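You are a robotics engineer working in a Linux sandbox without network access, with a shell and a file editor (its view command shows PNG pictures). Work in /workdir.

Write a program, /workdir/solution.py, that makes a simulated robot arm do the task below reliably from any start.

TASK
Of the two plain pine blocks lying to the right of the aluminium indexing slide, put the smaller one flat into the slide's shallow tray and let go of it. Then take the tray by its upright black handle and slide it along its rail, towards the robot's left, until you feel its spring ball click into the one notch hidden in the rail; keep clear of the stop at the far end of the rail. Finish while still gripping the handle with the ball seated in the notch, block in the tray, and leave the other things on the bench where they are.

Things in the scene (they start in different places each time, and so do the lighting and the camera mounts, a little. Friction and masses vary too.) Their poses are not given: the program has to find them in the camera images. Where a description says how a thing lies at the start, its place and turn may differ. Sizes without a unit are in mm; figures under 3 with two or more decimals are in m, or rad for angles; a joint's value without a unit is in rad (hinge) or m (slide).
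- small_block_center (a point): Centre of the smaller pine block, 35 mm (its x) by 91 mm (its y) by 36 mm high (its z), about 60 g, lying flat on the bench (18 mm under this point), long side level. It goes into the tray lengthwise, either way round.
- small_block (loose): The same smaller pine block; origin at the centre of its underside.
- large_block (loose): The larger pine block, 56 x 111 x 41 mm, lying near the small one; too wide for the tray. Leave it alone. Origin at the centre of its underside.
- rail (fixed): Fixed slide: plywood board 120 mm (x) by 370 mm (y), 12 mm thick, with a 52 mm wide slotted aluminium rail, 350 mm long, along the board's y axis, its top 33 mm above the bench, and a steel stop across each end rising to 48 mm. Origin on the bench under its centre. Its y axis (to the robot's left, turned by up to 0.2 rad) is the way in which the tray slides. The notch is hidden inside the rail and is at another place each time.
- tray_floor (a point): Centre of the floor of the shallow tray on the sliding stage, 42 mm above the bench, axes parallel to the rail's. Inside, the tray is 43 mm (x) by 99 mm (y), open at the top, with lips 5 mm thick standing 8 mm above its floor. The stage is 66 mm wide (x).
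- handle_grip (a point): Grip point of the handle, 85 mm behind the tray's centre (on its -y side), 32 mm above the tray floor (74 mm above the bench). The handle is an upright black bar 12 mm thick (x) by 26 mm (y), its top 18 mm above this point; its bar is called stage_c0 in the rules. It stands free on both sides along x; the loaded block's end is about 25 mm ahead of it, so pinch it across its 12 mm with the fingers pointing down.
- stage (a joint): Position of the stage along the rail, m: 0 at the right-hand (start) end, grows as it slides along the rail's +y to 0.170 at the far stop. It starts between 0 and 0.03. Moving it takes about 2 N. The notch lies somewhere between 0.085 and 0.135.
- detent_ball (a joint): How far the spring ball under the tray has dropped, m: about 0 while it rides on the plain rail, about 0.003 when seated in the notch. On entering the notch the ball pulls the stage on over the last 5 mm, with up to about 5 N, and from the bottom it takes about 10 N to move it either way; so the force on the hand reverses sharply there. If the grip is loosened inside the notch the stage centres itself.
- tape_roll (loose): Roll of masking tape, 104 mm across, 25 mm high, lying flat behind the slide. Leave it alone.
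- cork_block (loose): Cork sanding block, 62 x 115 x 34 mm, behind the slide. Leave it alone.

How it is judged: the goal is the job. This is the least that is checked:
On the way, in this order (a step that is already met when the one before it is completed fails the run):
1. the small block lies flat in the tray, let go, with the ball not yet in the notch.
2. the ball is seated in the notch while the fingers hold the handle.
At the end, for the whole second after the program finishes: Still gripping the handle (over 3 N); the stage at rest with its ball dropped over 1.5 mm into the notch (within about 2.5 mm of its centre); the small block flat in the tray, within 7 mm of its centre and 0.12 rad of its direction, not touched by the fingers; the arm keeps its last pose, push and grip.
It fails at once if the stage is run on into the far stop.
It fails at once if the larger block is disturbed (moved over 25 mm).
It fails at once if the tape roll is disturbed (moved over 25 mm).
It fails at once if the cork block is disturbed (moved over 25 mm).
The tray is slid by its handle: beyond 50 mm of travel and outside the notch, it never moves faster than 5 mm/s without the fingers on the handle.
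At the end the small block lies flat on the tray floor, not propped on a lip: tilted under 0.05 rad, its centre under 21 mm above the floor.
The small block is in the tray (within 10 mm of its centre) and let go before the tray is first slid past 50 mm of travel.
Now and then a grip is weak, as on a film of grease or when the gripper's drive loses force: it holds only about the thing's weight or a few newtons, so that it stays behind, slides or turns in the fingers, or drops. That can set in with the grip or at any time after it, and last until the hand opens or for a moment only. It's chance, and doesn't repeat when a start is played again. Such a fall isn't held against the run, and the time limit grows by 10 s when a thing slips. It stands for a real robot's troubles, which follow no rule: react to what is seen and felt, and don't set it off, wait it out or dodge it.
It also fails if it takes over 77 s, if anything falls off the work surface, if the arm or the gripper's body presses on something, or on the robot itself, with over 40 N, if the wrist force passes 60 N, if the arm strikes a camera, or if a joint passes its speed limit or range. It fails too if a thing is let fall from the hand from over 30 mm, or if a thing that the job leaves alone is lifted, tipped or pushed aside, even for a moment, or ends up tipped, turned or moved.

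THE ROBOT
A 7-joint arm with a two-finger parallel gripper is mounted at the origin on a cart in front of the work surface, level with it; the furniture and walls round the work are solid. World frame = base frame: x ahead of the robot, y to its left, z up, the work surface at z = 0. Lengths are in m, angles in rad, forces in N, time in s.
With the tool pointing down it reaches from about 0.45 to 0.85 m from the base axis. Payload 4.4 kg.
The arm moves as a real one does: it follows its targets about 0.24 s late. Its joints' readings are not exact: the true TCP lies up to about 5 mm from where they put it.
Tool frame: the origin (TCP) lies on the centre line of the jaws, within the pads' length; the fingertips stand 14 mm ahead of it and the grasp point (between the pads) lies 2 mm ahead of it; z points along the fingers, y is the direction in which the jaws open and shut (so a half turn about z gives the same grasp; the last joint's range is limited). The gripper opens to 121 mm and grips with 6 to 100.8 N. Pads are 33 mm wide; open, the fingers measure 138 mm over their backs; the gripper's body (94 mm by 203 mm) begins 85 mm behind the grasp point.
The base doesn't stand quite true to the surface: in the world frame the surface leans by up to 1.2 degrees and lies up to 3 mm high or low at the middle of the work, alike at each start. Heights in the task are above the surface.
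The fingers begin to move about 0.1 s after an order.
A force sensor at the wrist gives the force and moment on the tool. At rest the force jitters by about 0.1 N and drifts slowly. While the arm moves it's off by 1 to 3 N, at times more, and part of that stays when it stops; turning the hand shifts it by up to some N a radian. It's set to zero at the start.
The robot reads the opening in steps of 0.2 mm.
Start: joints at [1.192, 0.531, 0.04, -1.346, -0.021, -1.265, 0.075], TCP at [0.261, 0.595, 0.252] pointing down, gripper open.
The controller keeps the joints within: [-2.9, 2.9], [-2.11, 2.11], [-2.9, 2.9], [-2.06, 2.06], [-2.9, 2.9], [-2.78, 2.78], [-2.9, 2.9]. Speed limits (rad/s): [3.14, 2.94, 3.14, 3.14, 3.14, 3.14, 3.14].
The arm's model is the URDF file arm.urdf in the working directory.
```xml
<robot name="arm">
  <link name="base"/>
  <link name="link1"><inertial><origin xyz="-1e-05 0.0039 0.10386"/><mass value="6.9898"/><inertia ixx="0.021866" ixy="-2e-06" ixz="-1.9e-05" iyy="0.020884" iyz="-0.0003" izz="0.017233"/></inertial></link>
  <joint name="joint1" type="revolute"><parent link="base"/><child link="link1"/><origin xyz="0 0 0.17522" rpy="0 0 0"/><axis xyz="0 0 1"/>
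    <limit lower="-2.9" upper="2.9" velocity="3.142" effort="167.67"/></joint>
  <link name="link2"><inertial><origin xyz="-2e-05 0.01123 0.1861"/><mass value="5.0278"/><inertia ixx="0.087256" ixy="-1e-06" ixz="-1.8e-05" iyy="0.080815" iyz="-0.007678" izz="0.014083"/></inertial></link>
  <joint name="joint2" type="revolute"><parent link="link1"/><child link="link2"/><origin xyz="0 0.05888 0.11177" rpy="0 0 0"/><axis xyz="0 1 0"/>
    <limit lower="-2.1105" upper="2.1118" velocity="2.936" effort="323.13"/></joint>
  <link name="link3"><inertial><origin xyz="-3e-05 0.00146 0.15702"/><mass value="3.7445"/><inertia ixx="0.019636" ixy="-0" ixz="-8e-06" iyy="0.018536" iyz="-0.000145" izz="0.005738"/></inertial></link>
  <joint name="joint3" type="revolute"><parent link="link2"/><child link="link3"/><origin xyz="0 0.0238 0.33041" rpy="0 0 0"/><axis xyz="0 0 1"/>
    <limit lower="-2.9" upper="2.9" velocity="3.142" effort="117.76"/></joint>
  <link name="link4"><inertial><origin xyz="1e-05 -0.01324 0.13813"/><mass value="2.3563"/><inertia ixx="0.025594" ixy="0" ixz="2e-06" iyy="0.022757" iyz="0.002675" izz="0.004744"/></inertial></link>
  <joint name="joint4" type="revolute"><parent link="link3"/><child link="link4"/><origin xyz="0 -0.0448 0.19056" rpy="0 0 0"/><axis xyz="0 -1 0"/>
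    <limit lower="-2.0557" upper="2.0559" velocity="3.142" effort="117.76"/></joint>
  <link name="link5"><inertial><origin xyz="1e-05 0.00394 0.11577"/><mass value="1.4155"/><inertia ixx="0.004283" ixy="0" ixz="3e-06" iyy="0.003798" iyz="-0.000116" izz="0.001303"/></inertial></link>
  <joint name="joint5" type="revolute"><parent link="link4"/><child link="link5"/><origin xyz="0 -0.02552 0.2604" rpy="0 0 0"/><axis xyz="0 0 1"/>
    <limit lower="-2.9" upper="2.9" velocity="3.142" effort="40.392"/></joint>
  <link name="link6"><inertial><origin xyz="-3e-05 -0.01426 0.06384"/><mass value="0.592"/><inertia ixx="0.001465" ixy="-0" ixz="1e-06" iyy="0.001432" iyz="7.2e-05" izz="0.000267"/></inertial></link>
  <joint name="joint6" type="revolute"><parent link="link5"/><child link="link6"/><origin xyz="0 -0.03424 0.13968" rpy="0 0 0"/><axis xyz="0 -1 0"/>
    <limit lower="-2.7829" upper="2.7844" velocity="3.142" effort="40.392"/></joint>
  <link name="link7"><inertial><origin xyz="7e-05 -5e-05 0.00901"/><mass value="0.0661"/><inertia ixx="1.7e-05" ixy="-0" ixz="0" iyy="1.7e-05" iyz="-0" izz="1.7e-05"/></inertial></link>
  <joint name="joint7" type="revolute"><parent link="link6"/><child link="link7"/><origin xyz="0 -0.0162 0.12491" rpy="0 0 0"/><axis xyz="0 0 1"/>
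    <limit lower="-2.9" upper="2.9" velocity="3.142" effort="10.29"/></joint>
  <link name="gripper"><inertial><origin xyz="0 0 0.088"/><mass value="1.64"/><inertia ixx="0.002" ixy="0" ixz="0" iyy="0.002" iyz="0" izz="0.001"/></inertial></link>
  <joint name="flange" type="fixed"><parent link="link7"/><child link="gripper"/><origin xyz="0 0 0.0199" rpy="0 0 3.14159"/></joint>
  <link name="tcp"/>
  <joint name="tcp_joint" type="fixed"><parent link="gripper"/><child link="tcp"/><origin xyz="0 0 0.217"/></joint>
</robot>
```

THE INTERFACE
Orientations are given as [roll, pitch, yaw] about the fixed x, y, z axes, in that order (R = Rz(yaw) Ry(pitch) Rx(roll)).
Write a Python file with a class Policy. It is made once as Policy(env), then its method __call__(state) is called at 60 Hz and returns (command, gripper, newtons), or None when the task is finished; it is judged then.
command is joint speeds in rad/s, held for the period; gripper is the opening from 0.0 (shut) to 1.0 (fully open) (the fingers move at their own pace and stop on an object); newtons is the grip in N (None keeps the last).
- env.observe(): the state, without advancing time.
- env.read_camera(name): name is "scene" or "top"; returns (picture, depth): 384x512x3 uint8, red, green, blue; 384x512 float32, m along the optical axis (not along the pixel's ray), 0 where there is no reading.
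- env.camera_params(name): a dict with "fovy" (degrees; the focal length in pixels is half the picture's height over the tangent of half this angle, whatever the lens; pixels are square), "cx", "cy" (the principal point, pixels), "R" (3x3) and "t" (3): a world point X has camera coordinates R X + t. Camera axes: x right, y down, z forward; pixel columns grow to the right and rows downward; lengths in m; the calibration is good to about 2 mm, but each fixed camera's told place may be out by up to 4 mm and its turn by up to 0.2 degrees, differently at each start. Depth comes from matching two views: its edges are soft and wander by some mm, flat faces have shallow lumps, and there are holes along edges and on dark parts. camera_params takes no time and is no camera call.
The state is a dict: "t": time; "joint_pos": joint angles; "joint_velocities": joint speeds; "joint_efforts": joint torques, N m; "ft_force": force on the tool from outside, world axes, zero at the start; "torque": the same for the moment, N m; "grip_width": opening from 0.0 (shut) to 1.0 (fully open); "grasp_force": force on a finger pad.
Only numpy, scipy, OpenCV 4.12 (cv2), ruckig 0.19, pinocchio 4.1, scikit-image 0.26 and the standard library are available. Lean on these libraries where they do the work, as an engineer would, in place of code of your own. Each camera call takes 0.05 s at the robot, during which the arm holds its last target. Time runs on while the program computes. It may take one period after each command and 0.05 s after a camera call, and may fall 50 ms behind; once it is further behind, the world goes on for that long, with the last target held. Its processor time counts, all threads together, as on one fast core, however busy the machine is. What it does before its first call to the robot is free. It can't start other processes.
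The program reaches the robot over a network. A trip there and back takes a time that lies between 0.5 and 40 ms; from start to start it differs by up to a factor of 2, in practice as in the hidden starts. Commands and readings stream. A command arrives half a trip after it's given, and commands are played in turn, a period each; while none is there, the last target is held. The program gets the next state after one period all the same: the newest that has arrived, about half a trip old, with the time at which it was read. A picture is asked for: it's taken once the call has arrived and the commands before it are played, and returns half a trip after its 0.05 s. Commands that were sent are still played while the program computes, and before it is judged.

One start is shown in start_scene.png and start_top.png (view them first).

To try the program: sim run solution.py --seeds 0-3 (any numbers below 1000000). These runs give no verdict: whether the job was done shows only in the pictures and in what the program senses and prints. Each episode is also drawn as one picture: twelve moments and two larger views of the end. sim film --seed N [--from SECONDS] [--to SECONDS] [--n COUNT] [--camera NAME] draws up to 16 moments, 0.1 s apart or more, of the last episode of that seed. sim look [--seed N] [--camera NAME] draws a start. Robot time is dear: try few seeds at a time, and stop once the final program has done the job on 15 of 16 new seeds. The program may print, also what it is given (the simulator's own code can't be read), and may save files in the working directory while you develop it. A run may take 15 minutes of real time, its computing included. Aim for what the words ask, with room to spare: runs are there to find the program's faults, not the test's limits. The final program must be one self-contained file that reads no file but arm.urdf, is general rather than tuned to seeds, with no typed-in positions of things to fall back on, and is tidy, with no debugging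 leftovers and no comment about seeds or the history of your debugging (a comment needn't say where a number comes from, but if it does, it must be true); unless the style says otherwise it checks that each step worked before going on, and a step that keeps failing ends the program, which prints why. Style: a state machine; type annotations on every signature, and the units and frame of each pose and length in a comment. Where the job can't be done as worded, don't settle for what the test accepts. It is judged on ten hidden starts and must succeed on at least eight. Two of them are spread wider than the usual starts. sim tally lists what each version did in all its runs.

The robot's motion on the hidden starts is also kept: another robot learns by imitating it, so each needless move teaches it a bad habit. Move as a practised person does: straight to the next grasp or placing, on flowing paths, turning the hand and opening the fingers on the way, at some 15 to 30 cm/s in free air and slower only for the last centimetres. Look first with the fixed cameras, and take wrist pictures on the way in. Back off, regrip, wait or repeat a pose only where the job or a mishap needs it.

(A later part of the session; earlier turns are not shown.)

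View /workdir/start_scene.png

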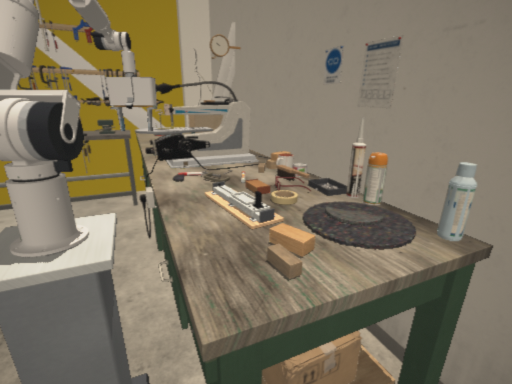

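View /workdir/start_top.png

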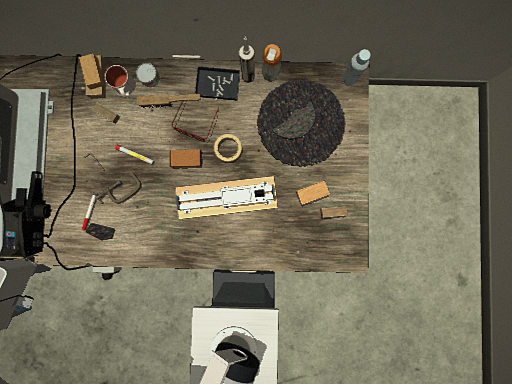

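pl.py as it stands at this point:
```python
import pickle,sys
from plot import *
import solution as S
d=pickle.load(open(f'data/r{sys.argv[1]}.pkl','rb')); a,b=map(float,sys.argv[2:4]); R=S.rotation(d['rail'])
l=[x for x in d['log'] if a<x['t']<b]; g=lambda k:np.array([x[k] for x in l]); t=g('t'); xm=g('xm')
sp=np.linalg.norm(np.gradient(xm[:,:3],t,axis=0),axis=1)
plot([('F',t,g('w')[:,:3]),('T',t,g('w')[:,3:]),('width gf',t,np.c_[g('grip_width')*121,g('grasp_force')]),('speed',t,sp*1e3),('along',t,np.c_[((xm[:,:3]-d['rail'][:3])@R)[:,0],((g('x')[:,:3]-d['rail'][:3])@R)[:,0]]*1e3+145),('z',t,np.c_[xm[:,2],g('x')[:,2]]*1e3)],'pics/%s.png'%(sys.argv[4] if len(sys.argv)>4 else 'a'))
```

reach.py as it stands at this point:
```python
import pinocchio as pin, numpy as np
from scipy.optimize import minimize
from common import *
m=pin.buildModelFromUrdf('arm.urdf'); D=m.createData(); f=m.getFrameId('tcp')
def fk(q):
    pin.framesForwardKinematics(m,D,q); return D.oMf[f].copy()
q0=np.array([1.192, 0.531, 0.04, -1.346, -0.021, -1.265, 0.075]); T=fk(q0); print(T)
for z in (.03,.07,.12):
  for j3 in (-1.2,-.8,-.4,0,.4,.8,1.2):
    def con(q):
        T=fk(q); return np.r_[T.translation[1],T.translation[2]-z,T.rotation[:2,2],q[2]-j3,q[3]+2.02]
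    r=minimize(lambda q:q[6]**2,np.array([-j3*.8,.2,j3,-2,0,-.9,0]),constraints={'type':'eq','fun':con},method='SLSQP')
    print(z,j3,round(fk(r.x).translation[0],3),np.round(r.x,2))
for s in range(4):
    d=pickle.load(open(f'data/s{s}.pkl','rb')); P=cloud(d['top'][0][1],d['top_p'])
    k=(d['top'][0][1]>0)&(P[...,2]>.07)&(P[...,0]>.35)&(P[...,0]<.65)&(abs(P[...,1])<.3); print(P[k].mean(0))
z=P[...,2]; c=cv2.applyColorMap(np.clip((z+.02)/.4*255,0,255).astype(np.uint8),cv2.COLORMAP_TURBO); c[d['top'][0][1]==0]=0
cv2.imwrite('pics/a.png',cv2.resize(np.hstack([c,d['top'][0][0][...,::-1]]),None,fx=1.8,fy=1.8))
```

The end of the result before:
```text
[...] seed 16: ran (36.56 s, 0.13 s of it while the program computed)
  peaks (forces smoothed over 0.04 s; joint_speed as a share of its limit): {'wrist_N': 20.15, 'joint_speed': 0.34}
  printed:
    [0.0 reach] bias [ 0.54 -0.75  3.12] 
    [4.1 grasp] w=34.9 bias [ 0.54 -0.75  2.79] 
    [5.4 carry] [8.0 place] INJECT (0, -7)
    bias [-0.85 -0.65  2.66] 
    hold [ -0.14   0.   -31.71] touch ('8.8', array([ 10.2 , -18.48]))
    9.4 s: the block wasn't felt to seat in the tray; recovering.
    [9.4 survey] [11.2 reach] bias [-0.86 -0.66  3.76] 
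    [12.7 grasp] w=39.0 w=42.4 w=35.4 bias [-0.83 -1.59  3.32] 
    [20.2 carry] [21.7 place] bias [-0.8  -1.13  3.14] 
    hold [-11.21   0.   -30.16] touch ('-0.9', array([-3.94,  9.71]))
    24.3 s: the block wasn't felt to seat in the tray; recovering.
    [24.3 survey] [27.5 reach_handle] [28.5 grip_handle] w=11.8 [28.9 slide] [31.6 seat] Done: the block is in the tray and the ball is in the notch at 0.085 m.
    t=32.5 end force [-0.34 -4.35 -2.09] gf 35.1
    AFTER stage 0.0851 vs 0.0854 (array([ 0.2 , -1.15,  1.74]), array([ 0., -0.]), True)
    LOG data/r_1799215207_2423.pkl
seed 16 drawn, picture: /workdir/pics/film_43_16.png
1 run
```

```bash
cd /workdir; python3 -c "
import cv2,numpy as np
r=[]
for f in ('42_14','43_16','41_17'):
    im=cv2.imread(f'pics/film_{f}.png')[675:,600:]; r.append(cv2.resize(im[185:275,190:290],None,fx=6,fy=6,interpolation=cv2.INTER_CUBIC))
cv2.imwrite('pics/a.png',np.hstack(r))"; python3 pl.py 16 28 32.5 b; cat solution.py | sed -n '/^class Phase/,$p'; awk 'length>100{print FILENAME": "FNR}' solution.py
```

View /workdir/pics/a.png

View /workdir/pics/b.png

```text
class Phase(Enum):
    REACH = auto()  # travel to just above the block
    GRASP = auto()  # go down and close on it
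    CARRY = auto()  # lift it and bring it over the tray
    PLACE = auto()  # feel it down onto the tray's floor and let go
    REACH_HANDLE = auto()  # bring the open fingers round the handle
    GRIP_HANDLE = auto()  # close on it
    SLIDE = auto()  # push along the rail until the ball is felt in the notch
    SEAT = auto()  # ease off at the bottom of the notch
    SET_BACK = auto()  # after the grip on the block gave way: get ready to take it again
    SURVEY = auto()  # after a mishap: stand aside and look again
    DONE = auto()


Wait = Generator[None, None, None]  # yields once a period
Check = Generator[None, None, bool]
Step = Generator[None, None, Phase]  # a phase's work; returns the next phase


class Policy:
    """Runs the phases, one period at a time."""

    def __init__(self, env: Any) -> None:
        self.env = env
        self.state: State = env.observe()
        self.opening = 1.0  # share of the full opening, as commanded
        self.grip = BLOCK_GRIP  # N, as commanded
        self.forces: deque[Array] = deque(maxlen=12)  # N, bench axes, the latest readings
        self.tries: dict[str, int] = {}
        self.bias = np.zeros(3)  # m: where the camera sees the TCP, less where the joints put it
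        self.calibrated = False  # whether the bias has been measured sideways too
        self.hold = np.zeros(3)  # m, hand frame: the held block's origin
        self.doubtful = False  # whether the held block may sit otherwise than that
        self.set_down = False  # whether the hand last let go of it in line with the tray
        self.placed = False  # whether it is known to lie flat in the tray
        self.tare = np.zeros(3)  # N, bench axes: the reading just before the latest grip
        self.machine = self.run()

    def __call__(self, state: State) -> tuple[Array, float, float] | None:
        self.state = state
        try:
            next(self.machine)
            return self.arm.step(), self.opening, self.grip
        except StopIteration:
            return None
        except Failure as failure:
            print(f"Giving up: {failure}.")
            return None

    def run(self) -> Wait:
        steps: dict[Phase, Callable[[], Step]] = {
            Phase.REACH: self.reach, Phase.GRASP: self.grasp, Phase.CARRY: self.carry,
            Phase.PLACE: self.place, Phase.REACH_HANDLE: self.reach_handle,
            Phase.GRIP_HANDLE: self.grip_handle, Phase.SLIDE: self.slide, Phase.SEAT: self.seat,
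            Phase.SET_BACK: self.set_back, Phase.SURVEY: self.survey}
        self.first_look()
        phase = Phase.REACH
        while phase is not Phase.DONE:
            phase = yield from steps[phase]()
        print(f"Done: the block is in the tray and the ball is in the notch at {self.stage:.3f} m.")

    # ----------------------------------------------------------------------------- senses

    @property
    def told(self) -> Array:
        """The hand's present pose as the joints tell it."""
        return self.arm.pose(self.state["joint_pos"])

    @property
    def hand(self) -> Array:
        """The hand's present pose as the camera would see it."""
        return self.told + np.r_[self.bias, np.zeros(3)]

    @property
    def width(self) -> float:
        """m between the pads."""
        return self.state["grip_width"] * FULL_OPENING

    @property
    def tray(self) -> Array:
        """The tray's pose."""
        return shifted(self.rail, [HANDLE_HOME + self.stage + HANDLE_TO_TRAY, 0, TRAY_FLOOR])

    @property
    def on_bench(self) -> bool:
        """Whether the block was last seen flat on the bench."""
        return self.block[Z] < 0.001

    def wrench(self) -> Array:
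        """Force (N) and moment (N m) on the hand, in the rail's axes."""
        axes = self.arm.bench.rotation @ rotation(self.rail)
        return np.r_[self.state["ft_force"] @ axes, self.state["torque"] @ axes]

    def force(self, count: int) -> Array:
        """The mean of the latest readings of the force on the hand (N, bench axes)."""
        return np.mean(list(self.forces)[-count:], axis=0)

    def holds(self, thickness: float) -> bool:
        """Whether the fingers stand at a thing's thickness (m)."""
        return -0.004 < self.width - thickness < 0.008

    def firm(self, thickness: float) -> bool:
        """Whether they also press on it about as hard as they were told to."""
        return self.holds(thickness) and self.state["grasp_force"] > 0.7 * self.grip

    def look(self, frames: int) -> View:
        view = View(self.env, frames)
        view.rebase(self.arm.bench)
        return view

    def first_look(self) -> None:
        """Find the bench, the slide, the stage and the block."""
        view = View(self.env, 2)
        self.arm = Arm(self.state["joint_pos"], find_bench(view))
        view.rebase(self.arm.bench)
        self.rail = find_slide(view)
        stage = find_stage(view, self.rail, 0.05)
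        if stage is None:
            raise Failure("the handle isn't to be seen")
        self.stage = stage  # m of travel
        to_the_right = [blob for blob in find_blobs(view) if blob.pose[Y] < self.rail[Y]]
        block = find_block(view, to_the_right, 0.012)
        if block is None:
            raise Failure("the small block isn't to be seen")
        footprint = np.abs(to_local(view.cloud, block)[..., :2]) < BLOCK_SIZE[:2] / 2 + 0.008
        # m: each pixel's height without the block, against which a dropped block stands out
        self.ground = np.nan_to_num(np.where(footprint.all(axis=-1), 0.0, view.cloud[..., Z]))
        self.plan(view, block)

    def measure_hand(self) -> Array:
        """Update the bias from a picture of the hand; returns the change (m)."""
        before = self.state
        view = self.look(1)
        after = self.env.observe()
        share = np.interp(after["t"] - PICTURE_AGE, [before["t"], after["t"]], [0.0, 1.0])
        told = self.arm.pose((1 - share) * before["joint_pos"] + share * after["joint_pos"])
        seen, in_full = find_hand(view, told + np.r_[self.bias, np.zeros(3)])
        change = seen - told[:3] - self.bias
        self.bias = self.bias + change
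        self.calibrated |= in_full
        return change

    # ---------------------------------------------------------------------------- helpers

    def plan(self, view: View, block: Array) -> None:
        """Choose the grasp and the way round to put the block down, turning the hand least."""
        self.block = block
        grasp, self.grasp_opening = plan_grasp(view, block)
        ways = []
        for turns, more_turns in itertools.product((-2, -1, 0, 1), (-1, 0)):
            take, yaw = half_turned(grasp, turns), self.rail[YAW] + more_turns * np.pi
            ways.append((abs(take[YAW] - self.arm.target[YAW]) + 2 * abs(yaw - take[YAW]), take, yaw))
        stations = [[HANDLE_HOME + travel, 0.0, HANDLE_GRIP]
                    for travel in np.linspace(self.stage, NOTCH_SEARCH[1], 3)]
        for _, take, yaw in sorted(ways, key=lambda way: way[0])[:4]:
            at_rail = [make_pose(spot, yaw) for spot in to_bench(stations, self.rail)]
            swivels = self.arm.swivel_for([take]), self.arm.swivel_for(at_rail)
            if None not in swivels:
                self.grasp_pose, self.tray_yaw = take, yaw
                self.swivel, self.rail_swivel = swivels  # rad: for the next moves; at the slide
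                return
        raise Failure("the block or the slide is out of reach")

    def move(self, pose: Array, speed: float) -> Stroke:
        """Start a stroke that takes the hand to a pose as the camera sees it."""
        return self.arm.move(np.r_[pose[:3] - self.bias, pose[3:], self.swivel], speed)

    def rise(self, height: float) -> Stroke:
        """Start a stroke straight up, unless the TCP is at that height (m) already."""
        return self.arm.nudge(max(height - self.bias[Z] - self.arm.goal()[Z], 0.0) * UP,
                              TRAVEL_SPEED)

    def retry(self, trouble: str) -> None:
        """Count a mishap, and give up on one that keeps coming back."""
        self.tries[trouble] = self.tries.get(trouble, 0) + 1
        if self.tries[trouble] >= MAX_TRIES:
            raise Failure(f"{trouble}, {MAX_TRIES} times")
        print(f"{self.state['t']:.1f} s: {trouble}; recovering.")

    def tick(self) -> Wait:
        """Let one period pass."""
        yield
        self.forces.append(self.state["ft_force"] @ self.arm.bench.rotation)

    def until(self, condition: Callable[[], bool], timeout: float) -> Check:
        """Wait for a condition; returns whether it came about within the timeout (s)."""
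        for _ in range(round(timeout / PERIOD)):
            if condition():
                return True
            yield from self.tick()
        return condition()

    def pause(self, seconds: float) -> Wait:
        yield from self.until(lambda: False, seconds)

    def follow(self, stroke: Stroke, blend: float = 0.0,
               sound: Callable[[], bool] = lambda: True) -> Check:
        """Wait until a stroke is within `blend` (m) of its end; halts if things aren't sound."""
        while stroke.to_go > blend:
            if not sound():
                self.arm.halt()
                return False
            yield from self.tick()
        return True

    def arrive(self, distance: float) -> Wait:
        """Wait until the lagging arm is within a distance (m) of where it was sent."""
        yield from self.until(
            lambda: np.linalg.norm(self.told[:3] - self.arm.goal()[:3]) < distance, 0.6)

    def open_fingers(self, opening: float) -> Wait:
        """Open to a width (m), and wait until the fingers are nearly there."""
        self.opening = opening / FULL_OPENING
        if not (yield from self.until(lambda: self.width > opening - 0.005, 1.5)):
            raise Failure("the fingers don't open")

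    def close_fingers(self, thickness: float, grip: float, opening: float) -> Check:
        """Grip (N) a thing of some thickness (m); a weak grip is opened (m) and taken again.

        Returns whether the thing is in the fingers.
        """
        while True:
            self.opening, self.grip = 0.0, grip
            yield from self.until(lambda: self.width < thickness + 0.010, 0.8)
            self.tare = self.force(6)
            if (yield from self.until(lambda: self.firm(thickness), 0.5)):
                return True
            if not self.holds(thickness):
                return False
            self.retry("the grip is weak")
            yield from self.open_fingers(opening)

    def draw_back(self, direction: Array, place: float) -> Wait:
        """Stop, and quickly take back the lead that the target has over the lagging arm.

        `place` (m) is where the told TCP shall come to rest, along a unit direction.
        """
        self.arm.halt()
        self.arm.drift = (place - self.arm.target[:3] @ direction) / (4 * PERIOD) * direction
        yield from self.pause(4 * PERIOD)
        self.arm.halt()

    # ----------------------------------------------------------------------------- the block

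    def reach(self) -> Step:
        self.opening = self.grasp_opening / FULL_OPENING
        hover = shifted(self.grasp_pose, HOVER * UP)
        above = hover.copy()
        above[Z] = max(TRAVEL_HEIGHT, hover[Z] + 0.06)
        yield from self.follow(self.move(above, TRAVEL_SPEED), 1.5 * BLEND)
        yield from self.follow(self.move(hover, TRAVEL_SPEED), 0.004)
        correction = self.arm.nudge(-self.measure_hand(), NEAR_SPEED)
        if self.grasp_opening < BLOCK_SIZE[Y] + 1.9 * JAW_PLAY:  # little room: line up first
            yield from self.follow(correction)
        return Phase.GRASP

    def grasp(self) -> Step:
        free = self.force(12)
        descent = self.move(self.grasp_pose, NEAR_SPEED if self.on_bench else NEAR_SPEED / 4)
        if not (yield from self.follow(descent, sound=lambda: self.force(2)[Z] - free[Z] < 8.0)):
            self.retry("the fingers met something on the way down to the block")
            yield from self.draw_back(UP, self.told[Z] + 0.002)
            return Phase.SURVEY
        yield from self.arrive(0.004)
        if not (yield from self.grip_squarely()):
            self.retry("the fingers didn't close squarely on the block")
            return Phase.SURVEY
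        self.measure_hand()
        self.hold = to_local(self.block[:3], self.hand) * [1, 0, 1]  # the jaws centre it across
        self.doubtful, self.set_down = not self.on_bench, False
        return Phase.CARRY

    def grip_squarely(self) -> Check:
        """Close on the block; returns whether its sides lie flat on the pads.

        A block that lies on a slant ends up cocked in the jaws. Their width tells how far, but not
        which way, so the hand is then rolled to either side in turn.
        """
        rolls = None  # rad, still to be tried
        while (yield from self.close_fingers(BLOCK_SIZE[Y], BLOCK_GRIP, self.grasp_opening)):
            excess = self.width - BLOCK_SIZE[Y]
            if excess < 0.002:
                return True
            if rolls is None:
                rolls = list(min(excess / (BLOCK_SIZE[Z] - TIP_HEIGHT), 0.3) * np.array([0, -1, 1]))
            swivel = None
            while rolls and swivel is None:
                self.grasp_pose[ROLL] = rolls.pop()
                swivel = self.arm.swivel_for([self.grasp_pose])
            if swivel is None:
                break
            self.swivel = min(self.swivel, swivel)
            yield from self.open_fingers(self.grasp_opening)
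            yield from self.follow(self.move(self.grasp_pose, NEAR_SPEED))
            yield from self.pause(0.2)
        return False

    def keeps_block(self) -> bool:
        """Whether the block is still in the fingers; notes it if the grip is weak."""
        self.doubtful |= not self.firm(BLOCK_SIZE[Y])
        return self.holds(BLOCK_SIZE[Y])

    def over_tray(self, height: float) -> Array:
        """The hand's pose that has the held block at a height (m) over the tray's floor."""
        return shifted(make_pose(self.tray[:3] + height * UP, self.tray_yaw), -self.hold)

    def carry(self) -> Step:
        lift = self.rise(max(TRAVEL_HEIGHT, self.hand[Z] + 0.06))
        if not (yield from self.follow(lift, 1.2 * BLEND, lambda: self.firm(BLOCK_SIZE[Y]))):
            return Phase.SET_BACK
        self.swivel = self.rail_swivel
        for goal, blend in ((self.over_tray(CARRY_HEIGHT - TRAY_FLOOR), BLEND),
                            (self.over_tray(LIP_HEIGHT + 0.016), 0.002)):
            if not (yield from self.follow(self.move(goal, TRAVEL_SPEED), blend, self.keeps_block)):
                return Phase.SET_BACK
        return Phase.PLACE

    def set_back(self) -> Step:
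        self.retry("the grip on the block gave way")
        if not (yield from self.until(lambda: not self.holds(BLOCK_SIZE[Y]), 0.3)):
            down = self.move(self.grasp_pose, NEAR_SPEED / 2)
            if (yield from self.follow(down, sound=self.keeps_block)):
                yield from self.arrive(0.002)
        left_at = to_local(self.hand[:3], self.grasp_pose)  # m, where hand and block part
        yield from self.open_fingers(self.grasp_opening)
        if not self.on_bench or np.hypot(*left_at[:2]) > 0.003 or left_at[Z] > 0.03:
            return Phase.SURVEY
        if self.hand[Z] > self.grasp_pose[Z] + HOVER:  # the block still lies where it lay
            hover = shifted(self.grasp_pose, HOVER * UP)
            yield from self.follow(self.move(hover, TRAVEL_SPEED), 0.004)
        return Phase.GRASP

    def place(self) -> Step:
        self.arm.drift = -TOUCH_SPEED * UP
        yield from self.pause(0.1)
        floor = self.over_tray(0.0)[Z] - self.bias[Z]  # m: the told TCP's height on touching down
        gripped_unseen, aim = not self.calibrated, self.over_tray(0.0)[:3]
        change = self.measure_hand()
        if gripped_unseen:  # the hand was off by about as much when it took the block
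            self.hold[X] -= change @ rotation(self.grasp_pose)[:, X]
        self.arm.nudge((self.over_tray(0.0)[:3] - aim - change) * [1, 1, 0], NEAR_SPEED)
        self.arm.nudge(min(floor + LIP_HEIGHT + 0.006 - self.arm.goal()[Z], 0.0) * UP, 0.03)
        aside = np.zeros(3)  # m, rail axes: how far the block has been moved from where it was aimed
        for attempt in range(MAX_TRIES + 1):
            touch = yield from self.touch_down(floor - 0.004)
            if touch is None or self.doubtful:
                break
            height, contact = touch[0] - floor, touch[1]
            self.placed = height < LIP_HEIGHT / 2
            bearing = np.abs(contact) > 0.6 * BLOCK_SIZE[:2] / 2
            if self.placed or height > 1.5 * LIP_HEIGHT or not bearing.any() or attempt == MAX_TRIES:
                break
            # On a lip: step away from each edge that bears on it; in the end go back to the aim.
            print(f"{self.state['t']:.1f} s: the block met a lip; stepping aside.")
            step = np.r_[-0.8 * TRAY_PLAY * np.sign(contact) * bearing, 0.0]
            step = step if attempt < MAX_TRIES - 1 else -aside
            aside = aside + step
            yield from self.follow(self.arm.nudge(0.003 * UP, NEAR_SPEED), 0.001)
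            yield from self.follow(self.arm.nudge(rotation(self.rail) @ step, NEAR_SPEED))
        yield from self.open_fingers(RELEASE_OPENING)
        self.set_down = True
        if self.placed:
            return Phase.REACH_HANDLE
        self.retry("the block wasn't felt to seat in the tray")
        return Phase.SURVEY

    def touch_down(self, lowest: float) -> Generator[None, None, tuple[float, Array] | None]:
        """Lower the block until it bears on something, but not below a told TCP height (m).

        Returns the told height of the touch, and where the block bore (m along and across the
        rail, from the block's centre); or None if nothing was felt or the block was lost.
        """
        self.arm.drift = -TOUCH_SPEED * UP
        recent = deque([self.wrench()] * 16, maxlen=16)
        while np.min(np.array(recent)[-2:, Z]) - np.median(recent, axis=0)[Z] < TOUCH_FORCE:
            if self.arm.target[Z] < lowest - 0.002 or not self.keeps_block():
                yield from self.draw_back(UP, self.told[Z])
                return None
            yield from self.tick()
            recent.append(self.wrench())
        height = self.told[Z]
        yield from self.draw_back(UP, height)
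        force, moment = np.split(self.wrench() - np.median(recent, axis=0), 2)
        lever = PLATE_SIZE[Z] - self.hold[Z]  # m from the sensor down to the block's underside
        contact = np.array([-moment[Y] - lever * force[X], moment[X] - lever * force[Y]])
        centre = (rotation(self.told) @ self.hold) @ rotation(self.rail)
        return height, contact / max(force[Z], 1.0) - centre[:2]

    # ---------------------------------------------------------------------------- the handle

    def handle_pose(self) -> Array:
        """The hand's pose on the handle: pads a little behind its middle, clear of the block."""
        spot = to_bench([HANDLE_HOME + self.stage - 0.002, 0, HANDLE_GRIP + 0.002], self.rail)
        return make_pose(spot, self.tray_yaw)

    def reach_handle(self) -> Step:
        yield from self.follow(self.move(self.handle_pose(), 0.15))
        yield from self.arrive(0.004)
        return Phase.GRIP_HANDLE

    def grip_handle(self) -> Step:
        if (yield from self.close_fingers(HANDLE_THICKNESS, HANDLE_GRIP_FORCE, HANDLE_OPENING)):
            return Phase.SLIDE
        self.retry("the fingers missed the handle")
        return Phase.SURVEY

    def rail_force(self) -> Array:
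        """The handle's force on the hand (N), in the rail's axes."""
        return (self.force(2) - self.tare) @ rotation(self.rail)

    def guide(self, speed: float, press: float) -> None:
        """Drive along the rail (m/s), yielding to it sideways and pressing down on it (N)."""
        force = self.rail_force()
        sideways = np.clip(3e-4 * force[Y], -0.005, 0.005)
        upwards = np.clip(1e-4 * (force[Z] - press), -0.002, 0.002)
        self.arm.drift = rotation(self.rail) @ np.array([speed, sideways, upwards])

    def slide(self) -> Step:
        along = rotation(self.rail)[:, X]
        zero = self.told[:3] @ along - self.stage  # m: the told TCP along the rail at travel 0
        heading = -1 if self.stage > NOTCH_SEARCH[1] - 0.008 else 1  # back only from past the notch
        end = NOTCH_SEARCH[heading > 0]
        drags = deque([3.0] * 10, maxlen=40)  # N
        trail = deque([(self.stage, self.told[Z])] * 20, maxlen=20)  # m: travel, told height
        pressed_at = self.stage  # m of travel at which the grip last bore the press
        creep_from = self.stage if self.stage > NOTCH_SEARCH[0] else np.inf  # m; it may be seated
        speed, wall = 0.0, NOTCH_WALL
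        self.arm.nudge(-0.0005 * UP, NEAR_SPEED)
        while True:
            self.stage = self.told[:3] @ along - zero
            lead = self.arm.target[:3] @ along - zero  # m: the target's travel
            force = self.rail_force()
            if force[Z] > HANDLE_PRESS / 2:
                pressed_at = self.stage
            slipping = force[Z] < HANDLE_PRESS / 2 and trail[0][1] - self.told[Z] > 0.0004
            if slipping or not self.firm(HANDLE_THICKNESS):
                self.retry("the grip on the handle gave way")
                if slipping:
                    self.stage += np.clip(pressed_at - self.stage, -0.015, 0.015)
                yield from self.draw_back(along, zero + self.stage)
                yield from self.arrive(0.002)
                yield from self.open_fingers(HANDLE_OPENING)
                return Phase.GRIP_HANDLE
            resistance = -heading * force[X]
            extra = resistance - np.median(drags)
            searching = self.stage > NOTCH_SEARCH[0] - 0.004
            if searching and extra > wall:
                yield from self.draw_back(along, zero + self.stage)
                return Phase.SEAT
            if resistance > 20.0 or heading * (lead - end) > 0:
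                self.retry("the tray jammed" if resistance > 20.0 else "no notch was felt")
                yield from self.draw_back(along, zero + self.stage)
                return Phase.SURVEY
            if abs(self.stage - trail[-6][0]) / (6 * PERIOD) > SEARCH_SPEED / 2:  # under way
                drags.append(resistance)
                if searching and extra < -NOTCH_PULL:
                    creep_from, wall = self.stage, NOTCH_WALL / 2
            if abs(self.stage - creep_from) < 0.006:
                speed = CREEP_SPEED
            else:
                wanted = SLIDE_SPEED if lead < NOTCH_SEARCH[0] - 0.004 else SEARCH_SPEED
                speed += np.clip(wanted - speed, -0.2 * PERIOD, 0.2 * PERIOD)
                wall = NOTCH_WALL
            trail.append((self.stage, self.told[Z]))
            self.guide(heading * speed, HANDLE_PRESS)
            yield from self.tick()

    def seat(self) -> Step:
        along = rotation(self.rail)[:, X]
        bottom = self.told[:3] @ along  # m: the told TCP along the rail when the notch held it
        self.arm.nudge(0.0005 * UP, NEAR_SPEED)
        yield from self.pause(0.25)
        for _ in range(round(0.5 / PERIOD)):
            self.guide(np.clip(5e-4 * self.rail_force()[X], -0.003, 0.003), 0.0)
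            yield from self.tick()
        self.arm.halt()
        yield from self.pause(0.2)
        if abs(self.told[:3] @ along - bottom) > 0.002:
            self.retry("the stage didn't stay in the notch")
            return Phase.SURVEY
        if not self.firm(HANDLE_THICKNESS):
            self.retry("the grip on the handle gave way")
            yield from self.open_fingers(HANDLE_OPENING)
            return Phase.GRIP_HANDLE
        return Phase.DONE

    # ----------------------------------------------------------------------- after a mishap

    def survey(self) -> Step:
        if self.state["grasp_force"] > 1.0 or self.width < HANDLE_OPENING:
            yield from self.open_fingers(min(max(RELEASE_OPENING, self.width + 0.012), FULL_OPENING))
        aside = make_pose(to_bench([0.2, 0, 0], self.tray), self.tray_yaw)  # out of the picture
        aside[Z] = TRAVEL_HEIGHT + 0.02
        self.swivel = self.rail_swivel
        yield from self.follow(self.rise(aside[Z]), BLEND / 2)
        yield from self.follow(self.move(aside, TRAVEL_SPEED))
        view = self.look(3)
        stage = find_stage(view, self.rail, self.stage + 0.02)
        self.stage = self.stage if stage is None else stage
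        block = find_block(view, find_blobs(view, self.ground), 0.025)
        if block is None:
            raise Failure("the block isn't to be seen lying anywhere")
        if self.placed:  # felt to be flat already; the picture need only show it still there
            self.placed = np.abs(to_local(block[:3], self.tray)).max() < 2 * TRAY_PLAY
        else:  # one that fell in may be propped on a side lip, which the picture can't tell
            self.placed = self.set_down and lies_in_tray(block, self.tray)
        if not self.placed:
            self.plan(view, block)
            return Phase.REACH
        above = self.handle_pose()
        above[Z] = TRAVEL_HEIGHT
        yield from self.follow(self.move(above, TRAVEL_SPEED), BLEND / 2)
        return Phase.REACH_HANDLE
solution.py: 69
solution.py: 688
solution.py: 879
solution.py: 887
solution.py: 1027
```

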